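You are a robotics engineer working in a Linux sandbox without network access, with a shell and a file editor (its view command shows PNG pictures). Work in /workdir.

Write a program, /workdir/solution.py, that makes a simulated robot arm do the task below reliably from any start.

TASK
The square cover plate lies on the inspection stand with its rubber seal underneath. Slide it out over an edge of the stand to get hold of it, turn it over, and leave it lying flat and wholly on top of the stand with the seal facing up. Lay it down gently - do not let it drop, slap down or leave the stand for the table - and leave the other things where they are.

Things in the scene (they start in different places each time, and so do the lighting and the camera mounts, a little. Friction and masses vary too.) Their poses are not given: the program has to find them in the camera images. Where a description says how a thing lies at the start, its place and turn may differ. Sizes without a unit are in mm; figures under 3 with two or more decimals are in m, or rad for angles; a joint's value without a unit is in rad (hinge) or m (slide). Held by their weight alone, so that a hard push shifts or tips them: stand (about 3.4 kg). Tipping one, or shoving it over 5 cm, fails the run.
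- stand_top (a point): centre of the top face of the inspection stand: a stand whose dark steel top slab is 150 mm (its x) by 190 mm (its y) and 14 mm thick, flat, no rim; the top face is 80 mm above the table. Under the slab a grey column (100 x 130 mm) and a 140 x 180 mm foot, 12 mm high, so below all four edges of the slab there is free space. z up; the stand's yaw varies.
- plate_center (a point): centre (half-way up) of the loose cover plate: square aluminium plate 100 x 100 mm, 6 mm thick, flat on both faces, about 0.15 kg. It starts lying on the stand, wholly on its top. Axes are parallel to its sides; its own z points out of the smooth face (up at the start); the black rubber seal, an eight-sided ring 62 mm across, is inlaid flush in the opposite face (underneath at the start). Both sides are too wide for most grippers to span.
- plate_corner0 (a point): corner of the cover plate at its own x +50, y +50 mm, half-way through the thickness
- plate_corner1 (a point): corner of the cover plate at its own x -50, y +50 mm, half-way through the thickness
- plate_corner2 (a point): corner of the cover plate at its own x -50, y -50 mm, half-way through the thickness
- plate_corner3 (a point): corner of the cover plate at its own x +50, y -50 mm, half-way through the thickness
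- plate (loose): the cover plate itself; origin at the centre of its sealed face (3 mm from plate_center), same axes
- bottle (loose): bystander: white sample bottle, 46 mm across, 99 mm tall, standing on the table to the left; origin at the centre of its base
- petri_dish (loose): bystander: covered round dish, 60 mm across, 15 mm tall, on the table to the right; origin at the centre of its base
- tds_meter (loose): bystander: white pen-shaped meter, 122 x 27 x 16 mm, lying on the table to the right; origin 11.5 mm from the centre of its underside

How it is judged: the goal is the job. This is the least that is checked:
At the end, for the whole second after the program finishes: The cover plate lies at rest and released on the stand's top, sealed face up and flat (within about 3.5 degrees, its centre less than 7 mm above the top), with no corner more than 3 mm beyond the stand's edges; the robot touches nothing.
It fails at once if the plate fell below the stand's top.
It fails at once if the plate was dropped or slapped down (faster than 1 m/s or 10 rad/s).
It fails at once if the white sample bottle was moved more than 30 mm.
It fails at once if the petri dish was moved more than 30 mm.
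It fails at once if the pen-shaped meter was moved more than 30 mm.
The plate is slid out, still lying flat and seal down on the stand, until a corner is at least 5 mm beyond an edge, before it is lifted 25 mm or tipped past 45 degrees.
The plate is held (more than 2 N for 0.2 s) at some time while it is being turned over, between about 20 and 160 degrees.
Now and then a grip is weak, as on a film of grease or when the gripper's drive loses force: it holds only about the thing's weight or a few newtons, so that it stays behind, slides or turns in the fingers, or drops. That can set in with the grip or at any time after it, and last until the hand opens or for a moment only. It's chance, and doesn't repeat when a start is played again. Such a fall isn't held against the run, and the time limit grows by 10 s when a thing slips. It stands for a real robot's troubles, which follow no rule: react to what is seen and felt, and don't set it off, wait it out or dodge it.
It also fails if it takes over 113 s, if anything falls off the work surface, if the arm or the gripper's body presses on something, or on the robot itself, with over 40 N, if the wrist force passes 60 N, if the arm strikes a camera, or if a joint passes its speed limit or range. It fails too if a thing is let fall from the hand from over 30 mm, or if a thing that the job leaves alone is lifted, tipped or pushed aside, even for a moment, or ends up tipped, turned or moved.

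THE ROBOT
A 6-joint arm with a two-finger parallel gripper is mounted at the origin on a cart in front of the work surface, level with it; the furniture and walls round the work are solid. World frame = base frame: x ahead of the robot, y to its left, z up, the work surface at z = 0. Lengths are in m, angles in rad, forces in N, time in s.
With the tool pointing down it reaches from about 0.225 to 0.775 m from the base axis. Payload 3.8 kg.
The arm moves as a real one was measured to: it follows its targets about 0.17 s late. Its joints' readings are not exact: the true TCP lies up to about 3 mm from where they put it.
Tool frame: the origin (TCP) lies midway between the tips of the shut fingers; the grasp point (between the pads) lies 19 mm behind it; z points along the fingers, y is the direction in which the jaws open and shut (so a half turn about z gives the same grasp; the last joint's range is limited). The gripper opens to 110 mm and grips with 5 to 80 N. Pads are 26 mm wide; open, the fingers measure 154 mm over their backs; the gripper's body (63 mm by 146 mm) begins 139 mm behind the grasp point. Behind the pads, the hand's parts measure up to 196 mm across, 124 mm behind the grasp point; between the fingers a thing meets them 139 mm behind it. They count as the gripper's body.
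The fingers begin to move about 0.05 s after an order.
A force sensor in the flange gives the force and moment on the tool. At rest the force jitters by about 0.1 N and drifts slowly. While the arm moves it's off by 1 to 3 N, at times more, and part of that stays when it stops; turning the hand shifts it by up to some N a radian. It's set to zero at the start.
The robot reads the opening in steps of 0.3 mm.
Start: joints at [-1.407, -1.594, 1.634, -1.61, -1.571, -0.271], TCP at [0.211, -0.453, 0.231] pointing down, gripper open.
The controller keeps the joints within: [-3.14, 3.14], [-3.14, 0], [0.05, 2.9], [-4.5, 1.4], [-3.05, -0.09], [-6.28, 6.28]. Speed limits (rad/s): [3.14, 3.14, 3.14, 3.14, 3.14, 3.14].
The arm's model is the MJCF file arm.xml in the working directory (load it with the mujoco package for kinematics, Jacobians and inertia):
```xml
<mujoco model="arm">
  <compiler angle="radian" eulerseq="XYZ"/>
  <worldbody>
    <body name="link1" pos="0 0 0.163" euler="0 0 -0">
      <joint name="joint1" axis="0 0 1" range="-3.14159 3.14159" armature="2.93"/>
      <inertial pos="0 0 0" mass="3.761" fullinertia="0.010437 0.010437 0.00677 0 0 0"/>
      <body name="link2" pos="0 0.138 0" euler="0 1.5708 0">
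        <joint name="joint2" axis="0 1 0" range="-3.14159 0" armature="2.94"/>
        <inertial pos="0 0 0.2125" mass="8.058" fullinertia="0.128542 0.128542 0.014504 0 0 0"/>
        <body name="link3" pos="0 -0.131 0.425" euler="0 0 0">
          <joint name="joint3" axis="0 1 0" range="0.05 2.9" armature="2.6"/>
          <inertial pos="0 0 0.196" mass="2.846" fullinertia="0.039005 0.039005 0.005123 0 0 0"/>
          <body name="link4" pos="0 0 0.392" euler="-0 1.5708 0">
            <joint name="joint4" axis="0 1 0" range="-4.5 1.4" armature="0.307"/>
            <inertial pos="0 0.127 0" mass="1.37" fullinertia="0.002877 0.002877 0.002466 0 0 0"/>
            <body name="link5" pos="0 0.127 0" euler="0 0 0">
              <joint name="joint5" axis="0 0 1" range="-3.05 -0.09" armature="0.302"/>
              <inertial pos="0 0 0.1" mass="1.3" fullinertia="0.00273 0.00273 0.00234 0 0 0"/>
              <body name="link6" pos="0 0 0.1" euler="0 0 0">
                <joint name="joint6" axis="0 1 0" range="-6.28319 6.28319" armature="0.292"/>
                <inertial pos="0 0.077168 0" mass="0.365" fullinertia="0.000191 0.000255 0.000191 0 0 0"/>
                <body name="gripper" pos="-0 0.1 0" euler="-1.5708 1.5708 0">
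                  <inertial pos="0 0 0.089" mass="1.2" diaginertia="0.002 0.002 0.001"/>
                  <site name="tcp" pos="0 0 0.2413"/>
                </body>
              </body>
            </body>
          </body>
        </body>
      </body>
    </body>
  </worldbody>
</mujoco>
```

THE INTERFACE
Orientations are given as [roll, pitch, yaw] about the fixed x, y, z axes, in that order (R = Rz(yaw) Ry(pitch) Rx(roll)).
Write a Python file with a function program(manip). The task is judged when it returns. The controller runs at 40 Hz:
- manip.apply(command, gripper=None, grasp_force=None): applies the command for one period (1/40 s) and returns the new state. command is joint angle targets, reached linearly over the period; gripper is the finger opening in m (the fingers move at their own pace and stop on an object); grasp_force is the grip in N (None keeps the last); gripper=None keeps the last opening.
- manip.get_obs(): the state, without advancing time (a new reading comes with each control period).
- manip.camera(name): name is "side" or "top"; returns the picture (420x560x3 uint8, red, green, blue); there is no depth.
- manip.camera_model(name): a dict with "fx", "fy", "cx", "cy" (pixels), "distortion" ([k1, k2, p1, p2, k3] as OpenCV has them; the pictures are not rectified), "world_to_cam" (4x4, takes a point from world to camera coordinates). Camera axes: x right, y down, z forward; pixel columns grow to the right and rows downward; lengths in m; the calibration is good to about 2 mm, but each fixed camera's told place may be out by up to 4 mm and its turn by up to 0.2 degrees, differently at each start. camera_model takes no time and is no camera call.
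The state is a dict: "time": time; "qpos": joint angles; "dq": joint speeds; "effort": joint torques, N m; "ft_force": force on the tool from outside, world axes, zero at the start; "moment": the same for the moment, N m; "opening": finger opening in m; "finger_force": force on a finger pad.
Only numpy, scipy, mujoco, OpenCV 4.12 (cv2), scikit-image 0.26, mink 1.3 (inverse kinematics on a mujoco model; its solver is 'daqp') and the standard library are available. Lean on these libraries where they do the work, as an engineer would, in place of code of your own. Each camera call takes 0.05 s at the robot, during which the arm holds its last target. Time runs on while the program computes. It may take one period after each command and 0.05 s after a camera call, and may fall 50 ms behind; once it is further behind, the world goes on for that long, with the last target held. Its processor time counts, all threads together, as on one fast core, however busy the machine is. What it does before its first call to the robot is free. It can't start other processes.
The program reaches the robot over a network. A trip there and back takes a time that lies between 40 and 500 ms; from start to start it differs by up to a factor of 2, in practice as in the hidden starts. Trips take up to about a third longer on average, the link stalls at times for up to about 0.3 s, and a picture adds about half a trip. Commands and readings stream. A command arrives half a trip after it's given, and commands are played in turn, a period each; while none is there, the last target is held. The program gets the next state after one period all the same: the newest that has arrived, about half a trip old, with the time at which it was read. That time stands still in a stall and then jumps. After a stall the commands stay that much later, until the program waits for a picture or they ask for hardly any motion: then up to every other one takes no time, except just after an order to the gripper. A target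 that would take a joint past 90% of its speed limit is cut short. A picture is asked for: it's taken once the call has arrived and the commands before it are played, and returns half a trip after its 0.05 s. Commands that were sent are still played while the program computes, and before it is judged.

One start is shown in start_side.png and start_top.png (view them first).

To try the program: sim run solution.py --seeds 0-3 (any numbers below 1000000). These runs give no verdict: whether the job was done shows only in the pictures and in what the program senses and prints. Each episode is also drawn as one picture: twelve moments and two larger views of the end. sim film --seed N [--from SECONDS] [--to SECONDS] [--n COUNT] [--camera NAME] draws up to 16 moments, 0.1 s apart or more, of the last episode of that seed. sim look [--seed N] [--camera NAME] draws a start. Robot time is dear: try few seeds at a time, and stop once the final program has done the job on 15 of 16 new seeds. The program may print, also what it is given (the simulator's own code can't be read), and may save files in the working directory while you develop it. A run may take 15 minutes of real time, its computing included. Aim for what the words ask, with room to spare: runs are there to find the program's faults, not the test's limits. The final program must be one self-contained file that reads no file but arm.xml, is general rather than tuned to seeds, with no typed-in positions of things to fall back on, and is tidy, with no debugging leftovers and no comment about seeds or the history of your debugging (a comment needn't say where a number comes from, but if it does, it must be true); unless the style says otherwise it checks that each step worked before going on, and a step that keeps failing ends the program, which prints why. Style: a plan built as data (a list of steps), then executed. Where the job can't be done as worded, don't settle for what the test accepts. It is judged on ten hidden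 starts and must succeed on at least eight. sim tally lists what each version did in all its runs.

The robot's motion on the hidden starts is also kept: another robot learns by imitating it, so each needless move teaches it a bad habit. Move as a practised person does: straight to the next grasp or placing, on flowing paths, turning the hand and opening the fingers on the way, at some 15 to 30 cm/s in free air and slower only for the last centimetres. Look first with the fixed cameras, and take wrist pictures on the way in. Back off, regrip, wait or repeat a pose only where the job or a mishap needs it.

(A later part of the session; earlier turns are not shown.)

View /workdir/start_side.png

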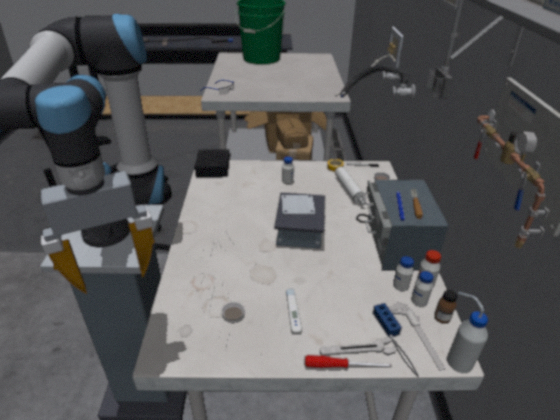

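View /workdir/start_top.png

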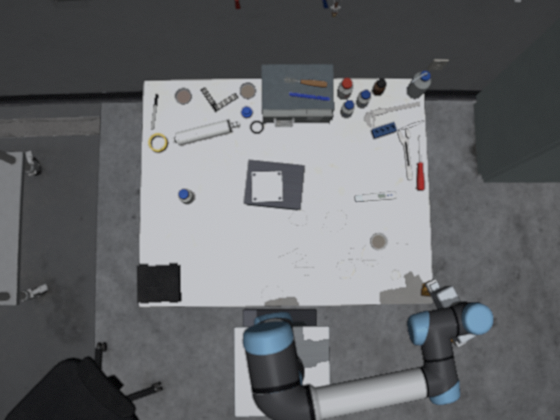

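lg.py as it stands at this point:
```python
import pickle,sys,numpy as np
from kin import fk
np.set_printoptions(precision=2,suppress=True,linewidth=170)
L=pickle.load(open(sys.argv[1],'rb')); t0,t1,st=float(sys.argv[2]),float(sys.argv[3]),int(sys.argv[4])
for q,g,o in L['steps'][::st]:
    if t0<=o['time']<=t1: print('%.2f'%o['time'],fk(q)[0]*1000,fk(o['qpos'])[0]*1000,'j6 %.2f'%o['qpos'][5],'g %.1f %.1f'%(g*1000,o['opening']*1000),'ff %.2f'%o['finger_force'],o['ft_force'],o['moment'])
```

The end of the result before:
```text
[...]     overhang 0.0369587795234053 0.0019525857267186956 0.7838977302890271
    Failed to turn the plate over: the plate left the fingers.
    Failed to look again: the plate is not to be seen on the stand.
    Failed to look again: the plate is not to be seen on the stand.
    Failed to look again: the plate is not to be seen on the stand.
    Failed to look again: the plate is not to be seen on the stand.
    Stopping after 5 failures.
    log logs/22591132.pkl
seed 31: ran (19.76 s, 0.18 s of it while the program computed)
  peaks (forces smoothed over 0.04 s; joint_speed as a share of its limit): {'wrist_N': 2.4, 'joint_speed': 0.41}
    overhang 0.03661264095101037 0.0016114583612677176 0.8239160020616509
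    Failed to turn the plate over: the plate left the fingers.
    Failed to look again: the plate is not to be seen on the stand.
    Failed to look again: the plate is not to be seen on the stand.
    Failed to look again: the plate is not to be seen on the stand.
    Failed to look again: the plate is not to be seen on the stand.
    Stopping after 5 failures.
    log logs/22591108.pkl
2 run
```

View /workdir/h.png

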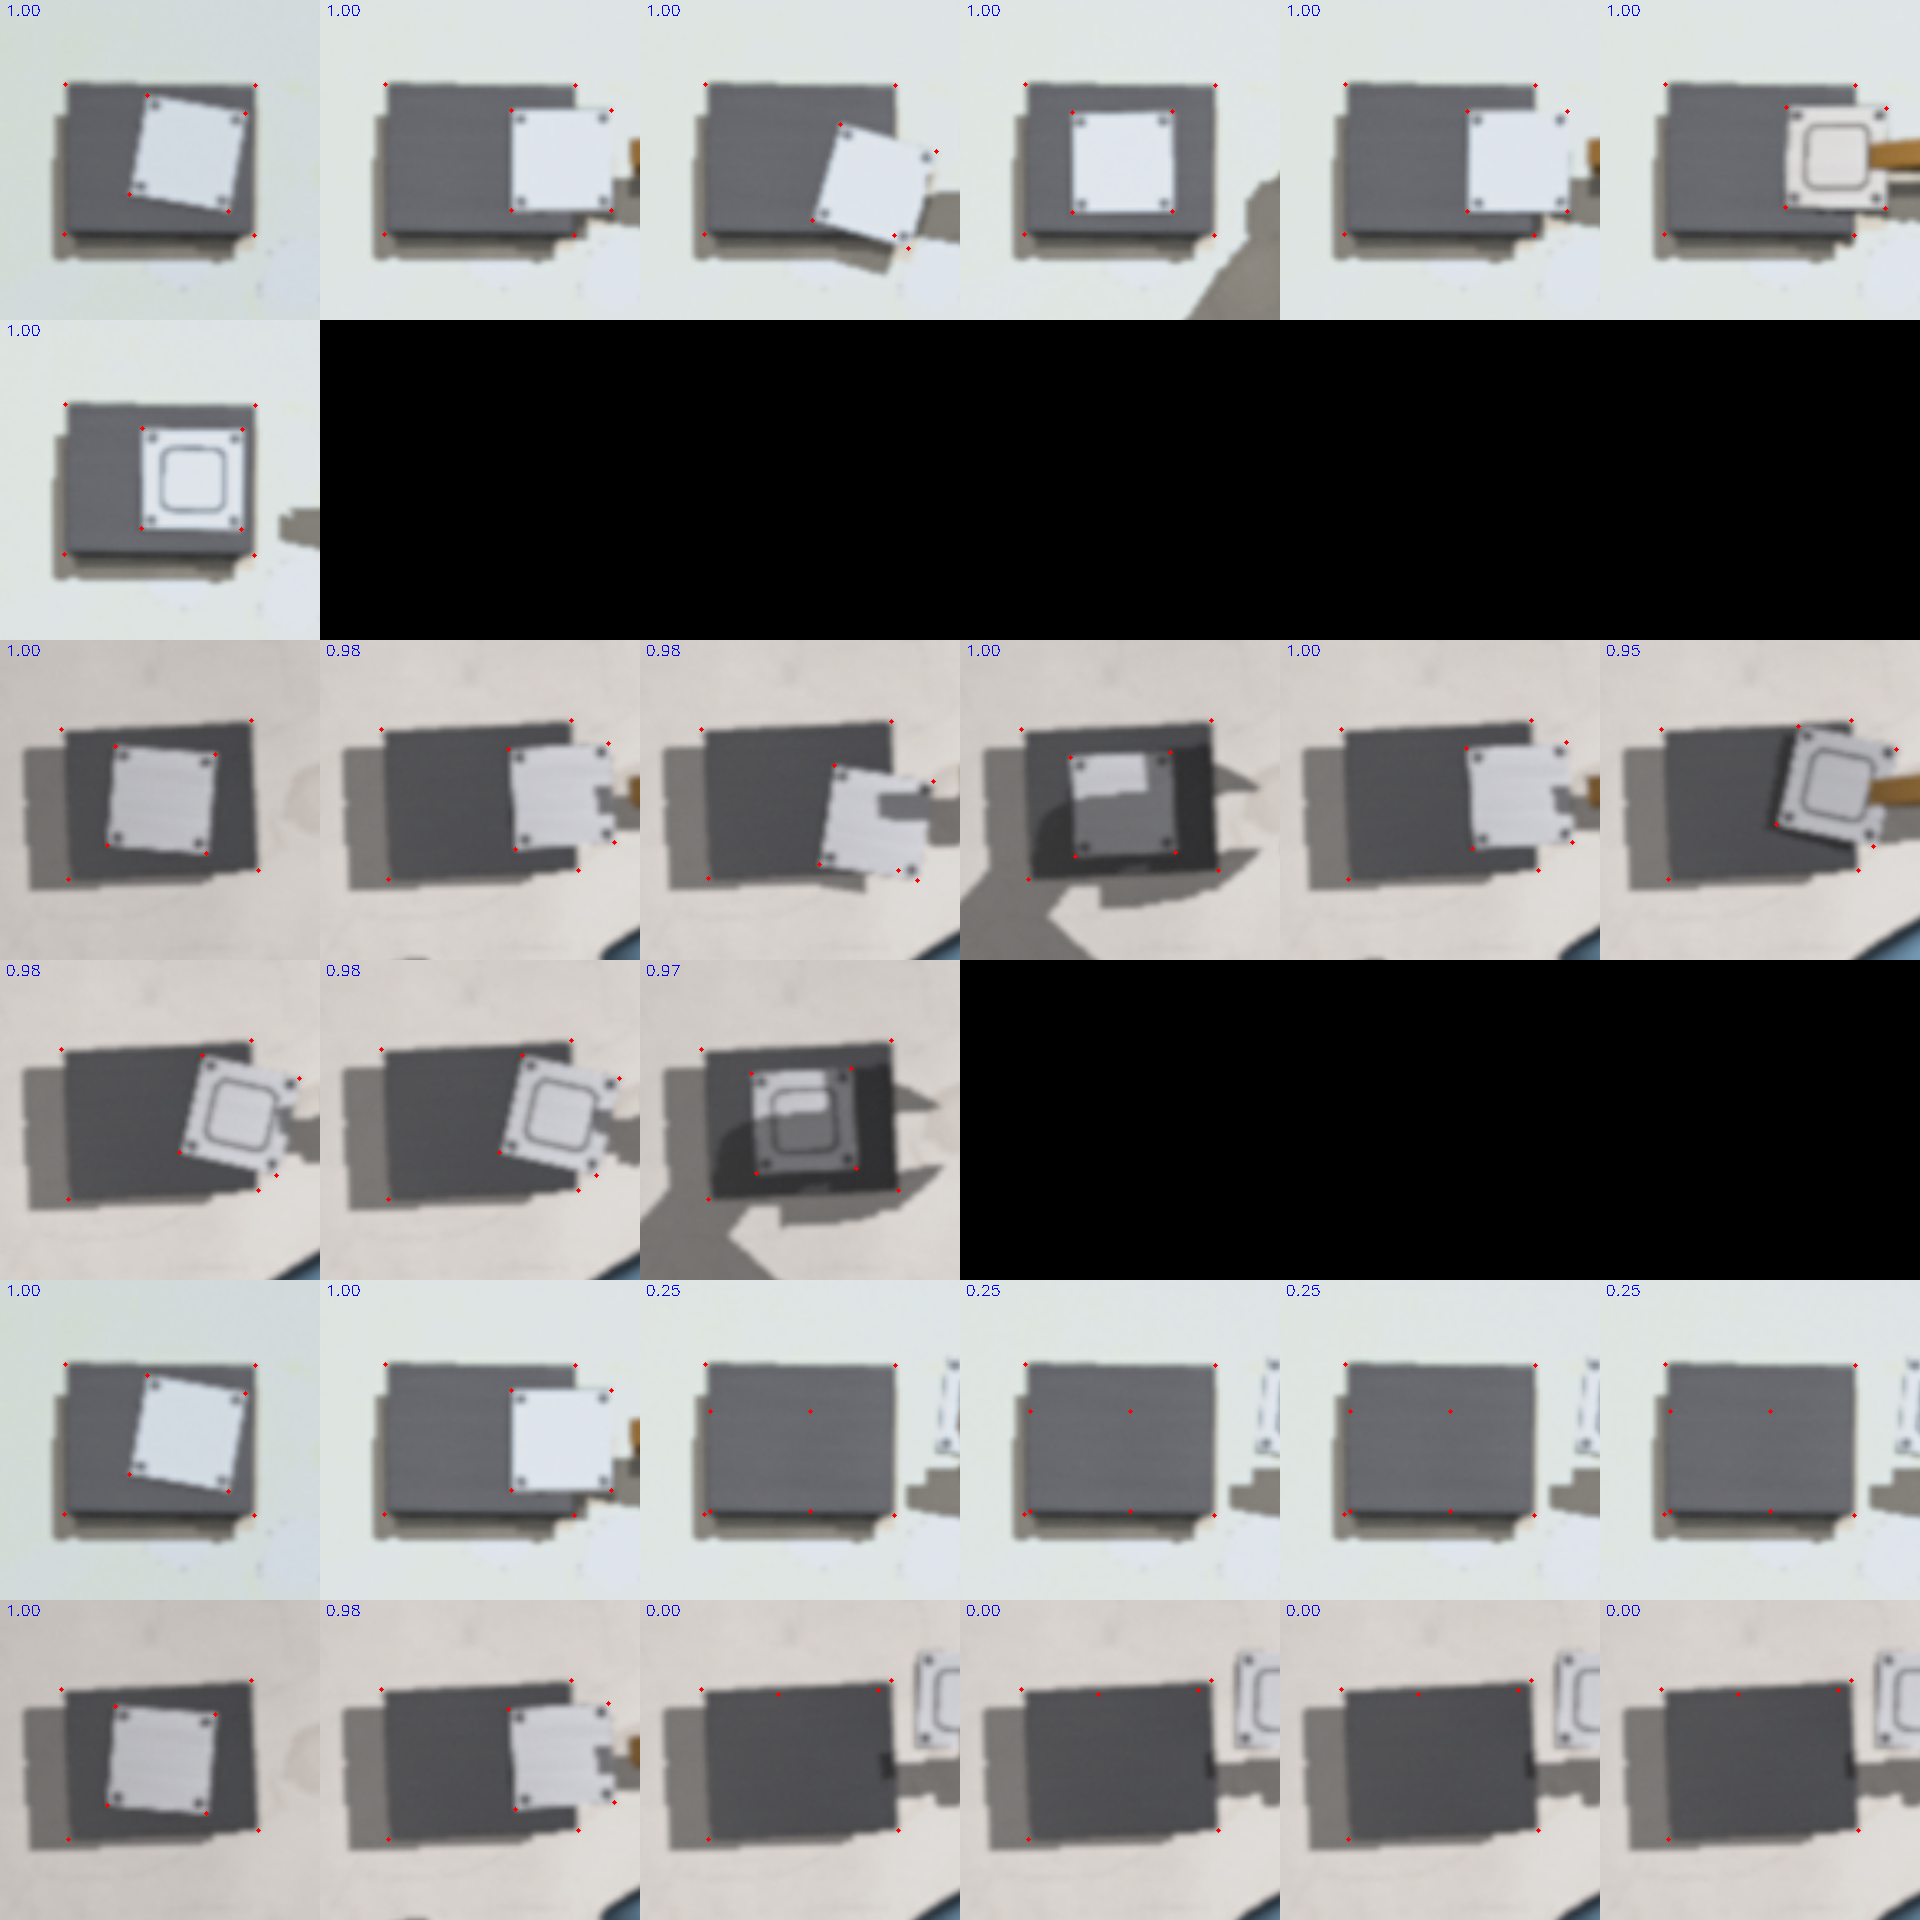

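```bash
cd /workdir; python lg.py logs/22588672.pkl 29.5 39.5 4
```

```text
29.56 [ 500.04 -123.48   98.23] [ 500.05 -123.56   98.18] j6 1.69 g 16.4 33.8 ff 0.26 [ 2.81 -2.79 -0.75] [-2.65 -0.02 -0.  ]
29.67 [ 500.04 -123.48   98.23] [ 500.04 -123.53   98.17] j6 1.69 g 10.4 27.4 ff 0.32 [ 2.95 -2.66 -0.63] [-2.68 -0.01  0.02]
29.77 [ 500.04 -123.48   98.23] [ 500.05 -123.53   98.17] j6 1.69 g 4.5 21.6 ff 0.32 [ 2.77 -2.77 -0.93] [-2.68 -0.01  0.02]
29.87 [ 500.04 -123.48   98.23] [ 500.04 -123.52   98.17] j6 1.69 g 0.7 15.5 ff 0.31 [ 2.67 -2.69 -0.73] [-2.69 -0.02  0.01]
29.97 [ 500.04 -123.48   98.23] [ 500.05 -123.51   98.16] j6 1.69 g 0.0 9.7 ff 0.33 [ 2.9  -2.98 -0.95] [-2.72 -0.02  0.01]
30.07 [ 500.04 -123.48   98.23] [ 500.05 -123.51   98.15] j6 1.69 g 0.0 4.2 ff 22.27 [ 2.77 -2.56 -1.65] [-2.95 -0.03  0.01]
30.17 [ 500.04 -123.46   98.46] [ 500.05 -123.51   98.13] j6 1.69 g 0.0 4.2 ff 21.98 [ 2.93 -2.47 -1.63] [-2.91 -0.03  0.01]
30.26 [ 500.03 -123.46  100.45] [ 500.04 -123.52   98.12] j6 1.69 g 0.0 4.2 ff 22.00 [ 2.61 -2.38 -1.4 ] [-2.9  -0.02  0.02]
30.34 [ 500.02 -123.46  105.54] [ 500.05 -123.5    98.12] j6 1.69 g 0.0 4.2 ff 22.00 [ 2.96 -2.52 -1.33] [-2.91 -0.03  0.02]
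30.46 [ 499.97 -123.47  112.57] [ 500.04 -123.5    98.28] j6 1.69 g 0.0 4.2 ff 22.00 [ 2.82 -2.32 -1.43] [-2.94 -0.02  0.01]
30.56 [ 499.93 -123.47  119.78] [ 500.02 -123.48   99.48] j6 1.68 g 0.0 4.2 ff 22.00 [ 3.35 -2.51 -1.23] [-2.99 -0.01  0.01]
30.67 [ 499.88 -123.47  126.69] [ 500.01 -123.47  103.32] j6 1.63 g 0.0 4.2 ff 22.00 [ 3.59 -1.64 -1.78] [-2.98  0.02  0.03]
30.74 [ 499.84 -123.47  133.17] [ 499.99 -123.5   107.49] j6 1.57 g 0.0 4.2 ff 22.00 [ 3.09 -2.39 -1.5 ] [-2.96 -0.01  0.03]
30.87 [ 499.82 -123.47  139.11] [ 499.97 -123.53  115.81] j6 1.43 g 0.0 4.2 ff 22.00 [ 3.13 -2.09 -1.27] [-2.94 -0.    0.04]
30.97 [ 499.77 -123.48  144.41] [ 499.93 -123.54  122.69] j6 1.30 g 0.0 4.2 ff 22.00 [ 2.37 -1.4  -1.31] [-2.93 -0.    0.03]
31.07 [ 499.73 -123.48  148.98] [ 499.91 -123.53  129.33] j6 1.17 g 0.0 4.2 ff 22.00 [ 3.56 -2.08  0.13] [-2.89 -0.02  0.02]
31.16 [ 499.68 -123.48  152.74] [ 499.84 -123.52  135.03] j6 1.05 g 0.0 3.9 ff 22.00 [ 2.23 -2.49 -0.26] [-2.84  0.02  0.25]
31.27 [ 499.63 -123.48  155.64] [ 499.78 -123.51  141.18] j6 0.91 g 0.0 3.9 ff 22.01 [ 1.17 -1.28  0.71] [-2.72  0.02  0.19]
31.37 [ 499.59 -123.49  157.62] [ 499.71 -123.5   146.16] j6 0.78 g 0.0 4.2 ff 22.02 [ 0.45 -2.13  0.75] [-2.64  0.03  0.25]
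31.47 [ 499.54 -123.49  158.64] [ 499.65 -123.5   150.38] j6 0.65 g 0.0 4.2 ff 22.05 [ 0.96 -1.68  1.11] [-2.56  0.06  0.31]
31.56 [ 499.49 -123.49  158.7 ] [ 499.58 -123.48  153.52] j6 0.53 g 0.0 4.2 ff 22.07 [ 1.17 -1.6   1.69] [-2.49  0.1   0.38]
31.67 [ 499.47 -123.49  164.99] [ 499.5  -123.49  156.27] j6 0.39 g 0.0 4.2 ff 22.10 [ 0.28 -1.22  1.36] [-2.37  0.1   0.44]
31.77 [ 499.41 -123.49  167.44] [ 499.43 -123.47  157.85] j6 0.26 g 0.0 4.2 ff 22.12 [ 0.   -1.88  3.18] [-2.29  0.13  0.5 ]
31.87 [ 499.36 -123.5   167.24] [ 499.36 -123.45  159.12] j6 0.13 g 0.0 4.2 ff 22.08 [-1.4  -0.96 -0.01] [-2.61  0.02  0.43]
31.97 [ 499.31 -123.5   165.13] [ 499.49 -123.52  162.49] j6 0.00 g 0.0 3.9 ff 22.00 [ 0.69 -2.22 -0.15] [-2.99 -0.1   0.09]
32.07 [ 499.26 -123.5   161.58] [ 499.46 -123.54  165.54] j6 -0.13 g 0.0 3.9 ff 22.00 [ 0.1  -1.73  0.33] [-2.97 -0.1   0.07]
32.16 [ 499.22 -123.5   156.92] [ 499.42 -123.55  166.59] j6 -0.25 g 0.0 3.9 ff 22.00 [-0.1  -2.1   0.38] [-2.98 -0.08  0.08]
32.25 [ 499.19 -123.5   151.39] [ 499.38 -123.55  165.93] j6 -0.36 g 0.0 3.9 ff 22.00 [-0.01 -1.35  0.09] [-2.99 -0.09  0.06]
32.37 [ 499.15 -123.51  145.17] [ 499.31 -123.56  163.01] j6 -0.52 g 0.0 3.9 ff 22.00 [-0.92 -3.29  0.81] [-3.02 -0.08  0.06]
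32.47 [ 499.11 -123.51  138.42] [ 499.27 -123.55  159.09] j6 -0.65 g 0.0 3.9 ff 22.00 [-1.61 -2.3   0.3 ] [-3.05 -0.08  0.05]
32.57 [ 499.06 -123.51  131.31] [ 499.23 -123.56  154.11] j6 -0.78 g 0.0 3.9 ff 22.01 [-0.7  -2.72  0.95] [-3.06 -0.08  0.04]
32.65 [ 499.02 -123.51  124.24] [ 499.2  -123.55  149.34] j6 -0.88 g 0.0 3.9 ff 22.01 [-1.02 -2.18  0.62] [-3.07 -0.07  0.02]
32.75 [ 498.99 -123.51  118.86] [ 499.16 -123.55  143.04] j6 -1.01 g 0.0 3.9 ff 22.01 [-2.01 -1.55  0.  ] [-3.07 -0.08  0.02]
32.87 [ 498.99 -123.51  116.55] [ 499.12 -123.57  135.09] j6 -1.17 g 0.0 3.9 ff 22.01 [-0.44 -2.15 -0.45] [-3.08 -0.09  0.01]
32.96 [ 498.99 -123.51  116.23] [ 499.07 -123.56  128.71] j6 -1.28 g 0.0 3.9 ff 22.01 [-2.07 -2.02 -2.23] [-3.1  -0.08 -0.01]
33.07 [ 498.99 -123.51  116.23] [ 499.03 -123.55  122.19] j6 -1.38 g 0.0 3.9 ff 22.01 [-1.39 -2.94 -2.69] [-3.14 -0.1  -0.  ]
33.47 [ 498.95 -123.52  116.12] [ 498.99 -123.53  116.21] j6 -1.45 g 0.0 3.9 ff 22.01 [-1.02 -2.09 -2.4 ] [-3.06 -0.1  -0.02]
33.58 [ 498.09 -123.56  114.22] [ 499.   -123.54  116.15] j6 -1.45 g 0.0 3.9 ff 22.01 [-0.8  -2.43 -2.52] [-3.07 -0.09 -0.02]
33.67 [ 496.17 -123.65  109.95] [ 498.99 -123.54  116.12] j6 -1.45 g 0.0 3.9 ff 22.01 [-0.95 -2.26 -2.36] [-3.05 -0.09 -0.02]
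33.77 [ 494.12 -123.75  105.4 ] [ 498.87 -123.56  115.81] j6 -1.45 g 0.0 3.9 ff 22.01 [-0.57 -1.96 -2.21] [-3.01 -0.09 -0.03]
33.88 [ 492.51 -123.83  101.8 ] [ 498.19 -123.59  114.28] j6 -1.45 g 0.0 3.9 ff 22.01 [-1.12 -2.24 -1.98] [-3.01 -0.09 -0.03]
33.98 [ 492.11 -123.85  100.91] [ 496.72 -123.66  111.03] j6 -1.45 g 0.0 3.9 ff 22.01 [-1.7  -1.97 -1.56] [-3.05 -0.09 -0.04]
34.08 [ 492.11 -123.85  100.91] [ 494.89 -123.75  106.96] j6 -1.45 g 0.6 3.9 ff 22.01 [-1.35 -1.87 -2.03] [-3.09 -0.08 -0.01]
34.17 [ 492.11 -123.85  100.91] [ 493.3  -123.82  103.46] j6 -1.45 g 5.3 3.9 ff 22.01 [-1.66 -2.16 -1.66] [-3.14 -0.09  0.  ]
34.27 [ 492.11 -123.85  100.91] [ 492.54 -123.86  101.78] j6 -1.45 g 11.3 3.9 ff 22.01 [-1.61 -1.88 -2.73] [-3.1  -0.08 -0.01]
34.35 [ 492.11 -123.85  100.91] [ 492.27 -123.86  101.17] j6 -1.45 g 17.2 3.9 ff 22.01 [-1.55 -1.99 -2.55] [-3.07 -0.09 -0.01]
34.48 [ 492.11 -123.85  100.91] [ 492.15 -123.87  100.91] j6 -1.45 g 23.3 6.8 ff 0.36 [-0.93 -2.22 -1.71] [-2.81 -0.09 -0.06]
34.58 [ 492.11 -123.85  100.91] [ 492.12 -123.87  100.87] j6 -1.45 g 29.2 12.2 ff 0.38 [-0.9  -2.35 -2.14] [-2.91 -0.08 -0.  ]
34.67 [ 492.11 -123.85  100.91] [ 492.11 -123.87  100.86] j6 -1.45 g 35.2 18.0 ff 0.30 [-1.17 -2.36 -1.89] [-2.84 -0.07 -0.01]
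34.77 [ 492.11 -123.85  100.91] [ 492.09 -123.86  100.86] j6 -1.45 g 41.3 24.2 ff 0.31 [-1.07 -2.33 -1.84] [-2.84 -0.07 -0.  ]
34.88 [ 492.11 -123.85  100.91] [ 492.1  -123.86  100.87] j6 -1.45 g 47.2 29.9 ff 0.32 [-1.29 -2.   -1.88] [-2.85 -0.07 -0.  ]
34.98 [ 492.11 -123.85  100.91] [ 492.1  -123.84  100.86] j6 -1.45 g 53.3 36.1 ff 0.32 [-1.1  -2.26 -1.71] [-2.84 -0.07 -0.01]
35.08 [ 492.11 -123.85  100.91] [ 492.1  -123.84  100.86] j6 -1.46 g 58.6 42.2 ff 0.31 [-1.31 -2.   -2.  ] [-2.83 -0.08 -0.01]
35.17 [ 492.11 -123.85  100.91] [ 492.1  -123.84  100.85] j6 -1.46 g 60.0 48.0 ff 0.31 [-1.42 -2.23 -2.  ] [-2.83 -0.07 -0.02]
35.27 [ 492.26 -124.59  100.77] [ 492.1  -123.84  100.88] j6 -1.45 g 60.0 54.1 ff 0.00 [-1.53 -2.29 -1.26] [-2.63 -0.06 -0.02]
35.38 [ 493.26 -129.42   99.92] [ 492.1  -123.85  100.91] j6 -1.46 g 60.0 58.6 ff 0.00 [-1.31 -2.22 -1.02] [-2.64 -0.08 -0.03]
35.48 [ 495.11 -138.32   98.34] [ 492.11 -123.86  100.9 ] j6 -1.46 g 60.0 59.9 ff 0.00 [-1.23 -2.35 -1.21] [-2.63 -0.07 -0.02]
35.57 [ 497.12 -147.97   96.64] [ 492.19 -124.33  100.84] j6 -1.46 g 60.0 59.9 ff 0.00 [-1.36 -2.12 -0.72] [-2.62 -0.07 -0.02]
35.67 [ 499.12 -157.58   94.91] [ 492.9  -127.64  100.32] j6 -1.46 g 59.9 59.9 ff 0.00 [-1.79 -1.58 -0.69] [-2.6  -0.07 -0.  ]
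35.77 [ 500.81 -165.85   91.82] [ 494.18 -133.67   99.26] j6 -1.46 g 57.5 59.9 ff 0.00 [-1.28 -1.81 -1.1 ] [-2.6  -0.07 -0.02]
35.87 [ 501.55 -170.1    84.73] [ 496.   -142.25   97.72] j6 -1.46 g 47.8 59.9 ff 0.00 [-1.06 -1.65 -0.96] [-2.62 -0.07 -0.02]
35.97 [ 501.65 -171.3    75.8 ] [ 497.94 -151.54   96.01] j6 -1.46 g 34.7 59.9 ff 0.00 [-2.75 -2.41 -0.51] [-2.62 -0.06 -0.03]
36.08 [ 501.56 -169.59   70.76] [ 499.85 -160.93   93.07] j6 -1.46 g 27.2 55.7 ff 0.00 [-1.27 -3.14 -0.87] [-2.63 -0.08 -0.04]
36.17 [ 501.34 -165.12   69.94] [ 500.93 -166.85   87.52] j6 -1.45 g 26.0 45.4 ff 0.00 [-1.68 -3.73 -0.17] [-2.63 -0.09 -0.03]
36.26 [ 501.08 -159.87   69.94] [ 501.3  -169.39   81.36] j6 -1.43 g 26.0 35.1 ff 0.00 [-1.45 -1.69 -0.29] [-2.63 -0.1  -0.03]
36.38 [ 500.78 -153.68   69.94] [ 501.48 -169.59   74.28] j6 -1.42 g 26.0 27.4 ff 0.00 [-1.43 -2.43 -0.49] [-2.64 -0.08 -0.03]
36.48 [ 500.44 -146.78   69.94] [ 501.4  -166.82   71.45] j6 -1.41 g 26.0 26.1 ff 0.00 [-1.26 -2.1  -0.31] [-2.64 -0.08 -0.03]
36.58 [ 500.1  -139.79   69.94] [ 501.22 -162.41   70.43] j6 -1.41 g 26.0 26.1 ff 0.00 [-1.98 -3.52 -0.55] [-2.63 -0.06 -0.04]
36.66 [ 499.76 -132.8    69.94] [ 501.01 -157.86   70.11] j6 -1.40 g 26.0 26.1 ff 0.00 [-1.75 -3.17 -0.78] [-2.61 -0.06 -0.04]
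36.77 [ 499.41 -125.81   69.94] [ 500.69 -151.03   70.  ] j6 -1.40 g 26.0 26.1 ff 0.43 [-0.84 -3.02 -0.46] [-2.37 -0.07  0.01]
36.86 [ 499.07 -118.81   69.94] [ 500.4  -144.84   70.  ] j6 -1.40 g 26.0 26.1 ff 0.27 [-0.92 -3.13  0.16] [-2.47 -0.08 -0.02]
36.98 [ 498.73 -111.82   69.94] [ 500.   -136.77   70.01] j6 -1.40 g 26.0 26.1 ff 0.54 [-1.53 -3.62 -0.06] [-2.33 -0.06 -0.03]
37.08 [ 498.4  -105.09   69.94] [ 499.67 -129.8    70.03] j6 -1.40 g 26.0 26.1 ff 0.94 [-0.84 -4.32  0.09] [-2.13 -0.06 -0.02]
37.17 [498.12 -99.3   69.94] [ 499.36 -122.88   70.13] j6 -1.39 g 26.0 26.1 ff 2.27 [-0.56 -6.66  2.91] [-1.48 -0.03 -0.02]
37.23 [497.9  -94.87  69.94] [ 499.18 -118.88   70.3 ] j6 -1.39 g 26.0 26.1 ff 4.74 [ -0.44 -10.21   7.44] [-0.03  0.06  0.01]
37.38 [497.8  -92.87  69.94] [ 498.71 -109.21   70.45] j6 -1.39 g 26.0 26.1 ff 3.88 [ 0.39 -8.75  5.63] [-0.44  0.01  0.01]
37.48 [497.79 -92.67  69.94] [ 498.4  -103.44   70.47] j6 -1.39 g 26.0 26.1 ff 3.75 [-0.79 -7.43  6.51] [-0.47  0.03 -0.02]
37.57 [497.83 -93.46  69.94] [ 498.26 -100.37   70.45] j6 -1.39 g 26.0 26.1 ff 3.90 [-1.29 -8.68  7.62] [-0.44  0.02  0.  ]
37.67 [498.12 -99.47  69.94] [498.09 -96.95  70.45] j6 -1.39 g 26.0 26.1 ff 3.92 [-0.88 -8.16  6.62] [-0.4   0.03  0.01]
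37.77 [ 498.78 -113.21   69.94] [497.95 -94.47  70.45] j6 -1.38 g 26.0 26.1 ff 3.88 [-0.95 -8.68  6.85] [-0.44  0.02 -0.01]
37.88 [ 499.66 -130.85   69.94] [497.91 -93.46  70.46] j6 -1.38 g 26.0 26.1 ff 3.91 [-0.88 -8.34  7.08] [-0.43  0.03 -0.03]
37.98 [ 500.54 -148.8    69.98] [497.88 -94.57  70.55] j6 -1.38 g 26.0 26.1 ff 3.34 [-0.87  0.48  5.62] [-0.19  0.04 -0.04]
38.07 [ 501.32 -164.94   71.81] [498.1  -99.61  70.61] j6 -1.39 g 26.0 26.1 ff 3.02 [-1.28  3.27  5.26] [-0.21  0.03 -0.07]
38.17 [ 501.8  -174.56   80.18] [ 498.84 -112.64   70.59] j6 -1.39 g 26.0 26.1 ff 2.88 [-1.92  2.57  4.24] [-0.3   0.03 -0.03]
38.27 [ 501.92 -177.08   95.65] [ 499.81 -128.98   70.2 ] j6 -1.40 g 26.0 26.1 ff 0.00 [-0.64 -1.94 -2.06] [-2.59 -0.08 -0.03]
38.38 [ 501.92 -177.17  113.49] [ 500.67 -146.18   70.36] j6 -1.40 g 26.0 26.1 ff 0.00 [-0.48 -2.11 -1.11] [-2.67 -0.1  -0.04]
38.48 [ 501.93 -177.17  129.16] [ 501.35 -161.29   72.96] j6 -1.40 g 26.0 26.1 ff 0.00 [-0.05 -2.97 -2.34] [-2.75 -0.09 -0.02]
38.58 [ 501.93 -177.18  137.91] [ 501.71 -171.     81.04] j6 -1.41 g 26.0 26.1 ff 0.00 [-0.65 -2.86 -2.08] [-2.77 -0.09 -0.02]
38.67 [ 501.93 -177.18  139.95] [ 501.88 -175.06   93.47] j6 -1.41 g 26.0 26.1 ff 0.00 [-1.93 -2.4  -0.99] [-2.67 -0.08 -0.03]
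39.14 [ 501.93 -177.18  139.99] [ 501.97 -177.21  139.2 ] j6 -1.41 g 26.0 26.1 ff 0.00 [-0.84 -2.3  -1.4 ] [-2.55 -0.08 -0.02]
39.23 [ 501.94 -177.27  140.  ] [ 501.95 -177.19  139.7 ] j6 -1.41 g 26.0 26.1 ff 0.00 [-0.92 -2.32 -1.01] [-2.56 -0.08 -0.03]
39.23 [ 501.95 -177.42  140.  ] [ 501.95 -177.19  139.7 ] j6 -1.41 g 26.0 26.1 ff 0.00 [-0.92 -2.32 -1.01] [-2.56 -0.08 -0.03]
39.23 [ 501.95 -177.5   140.  ] [ 501.95 -177.19  139.7 ] j6 -1.41 g 26.0 26.1 ff 0.00 [-0.92 -2.32 -1.01] [-2.56 -0.08 -0.03]
```

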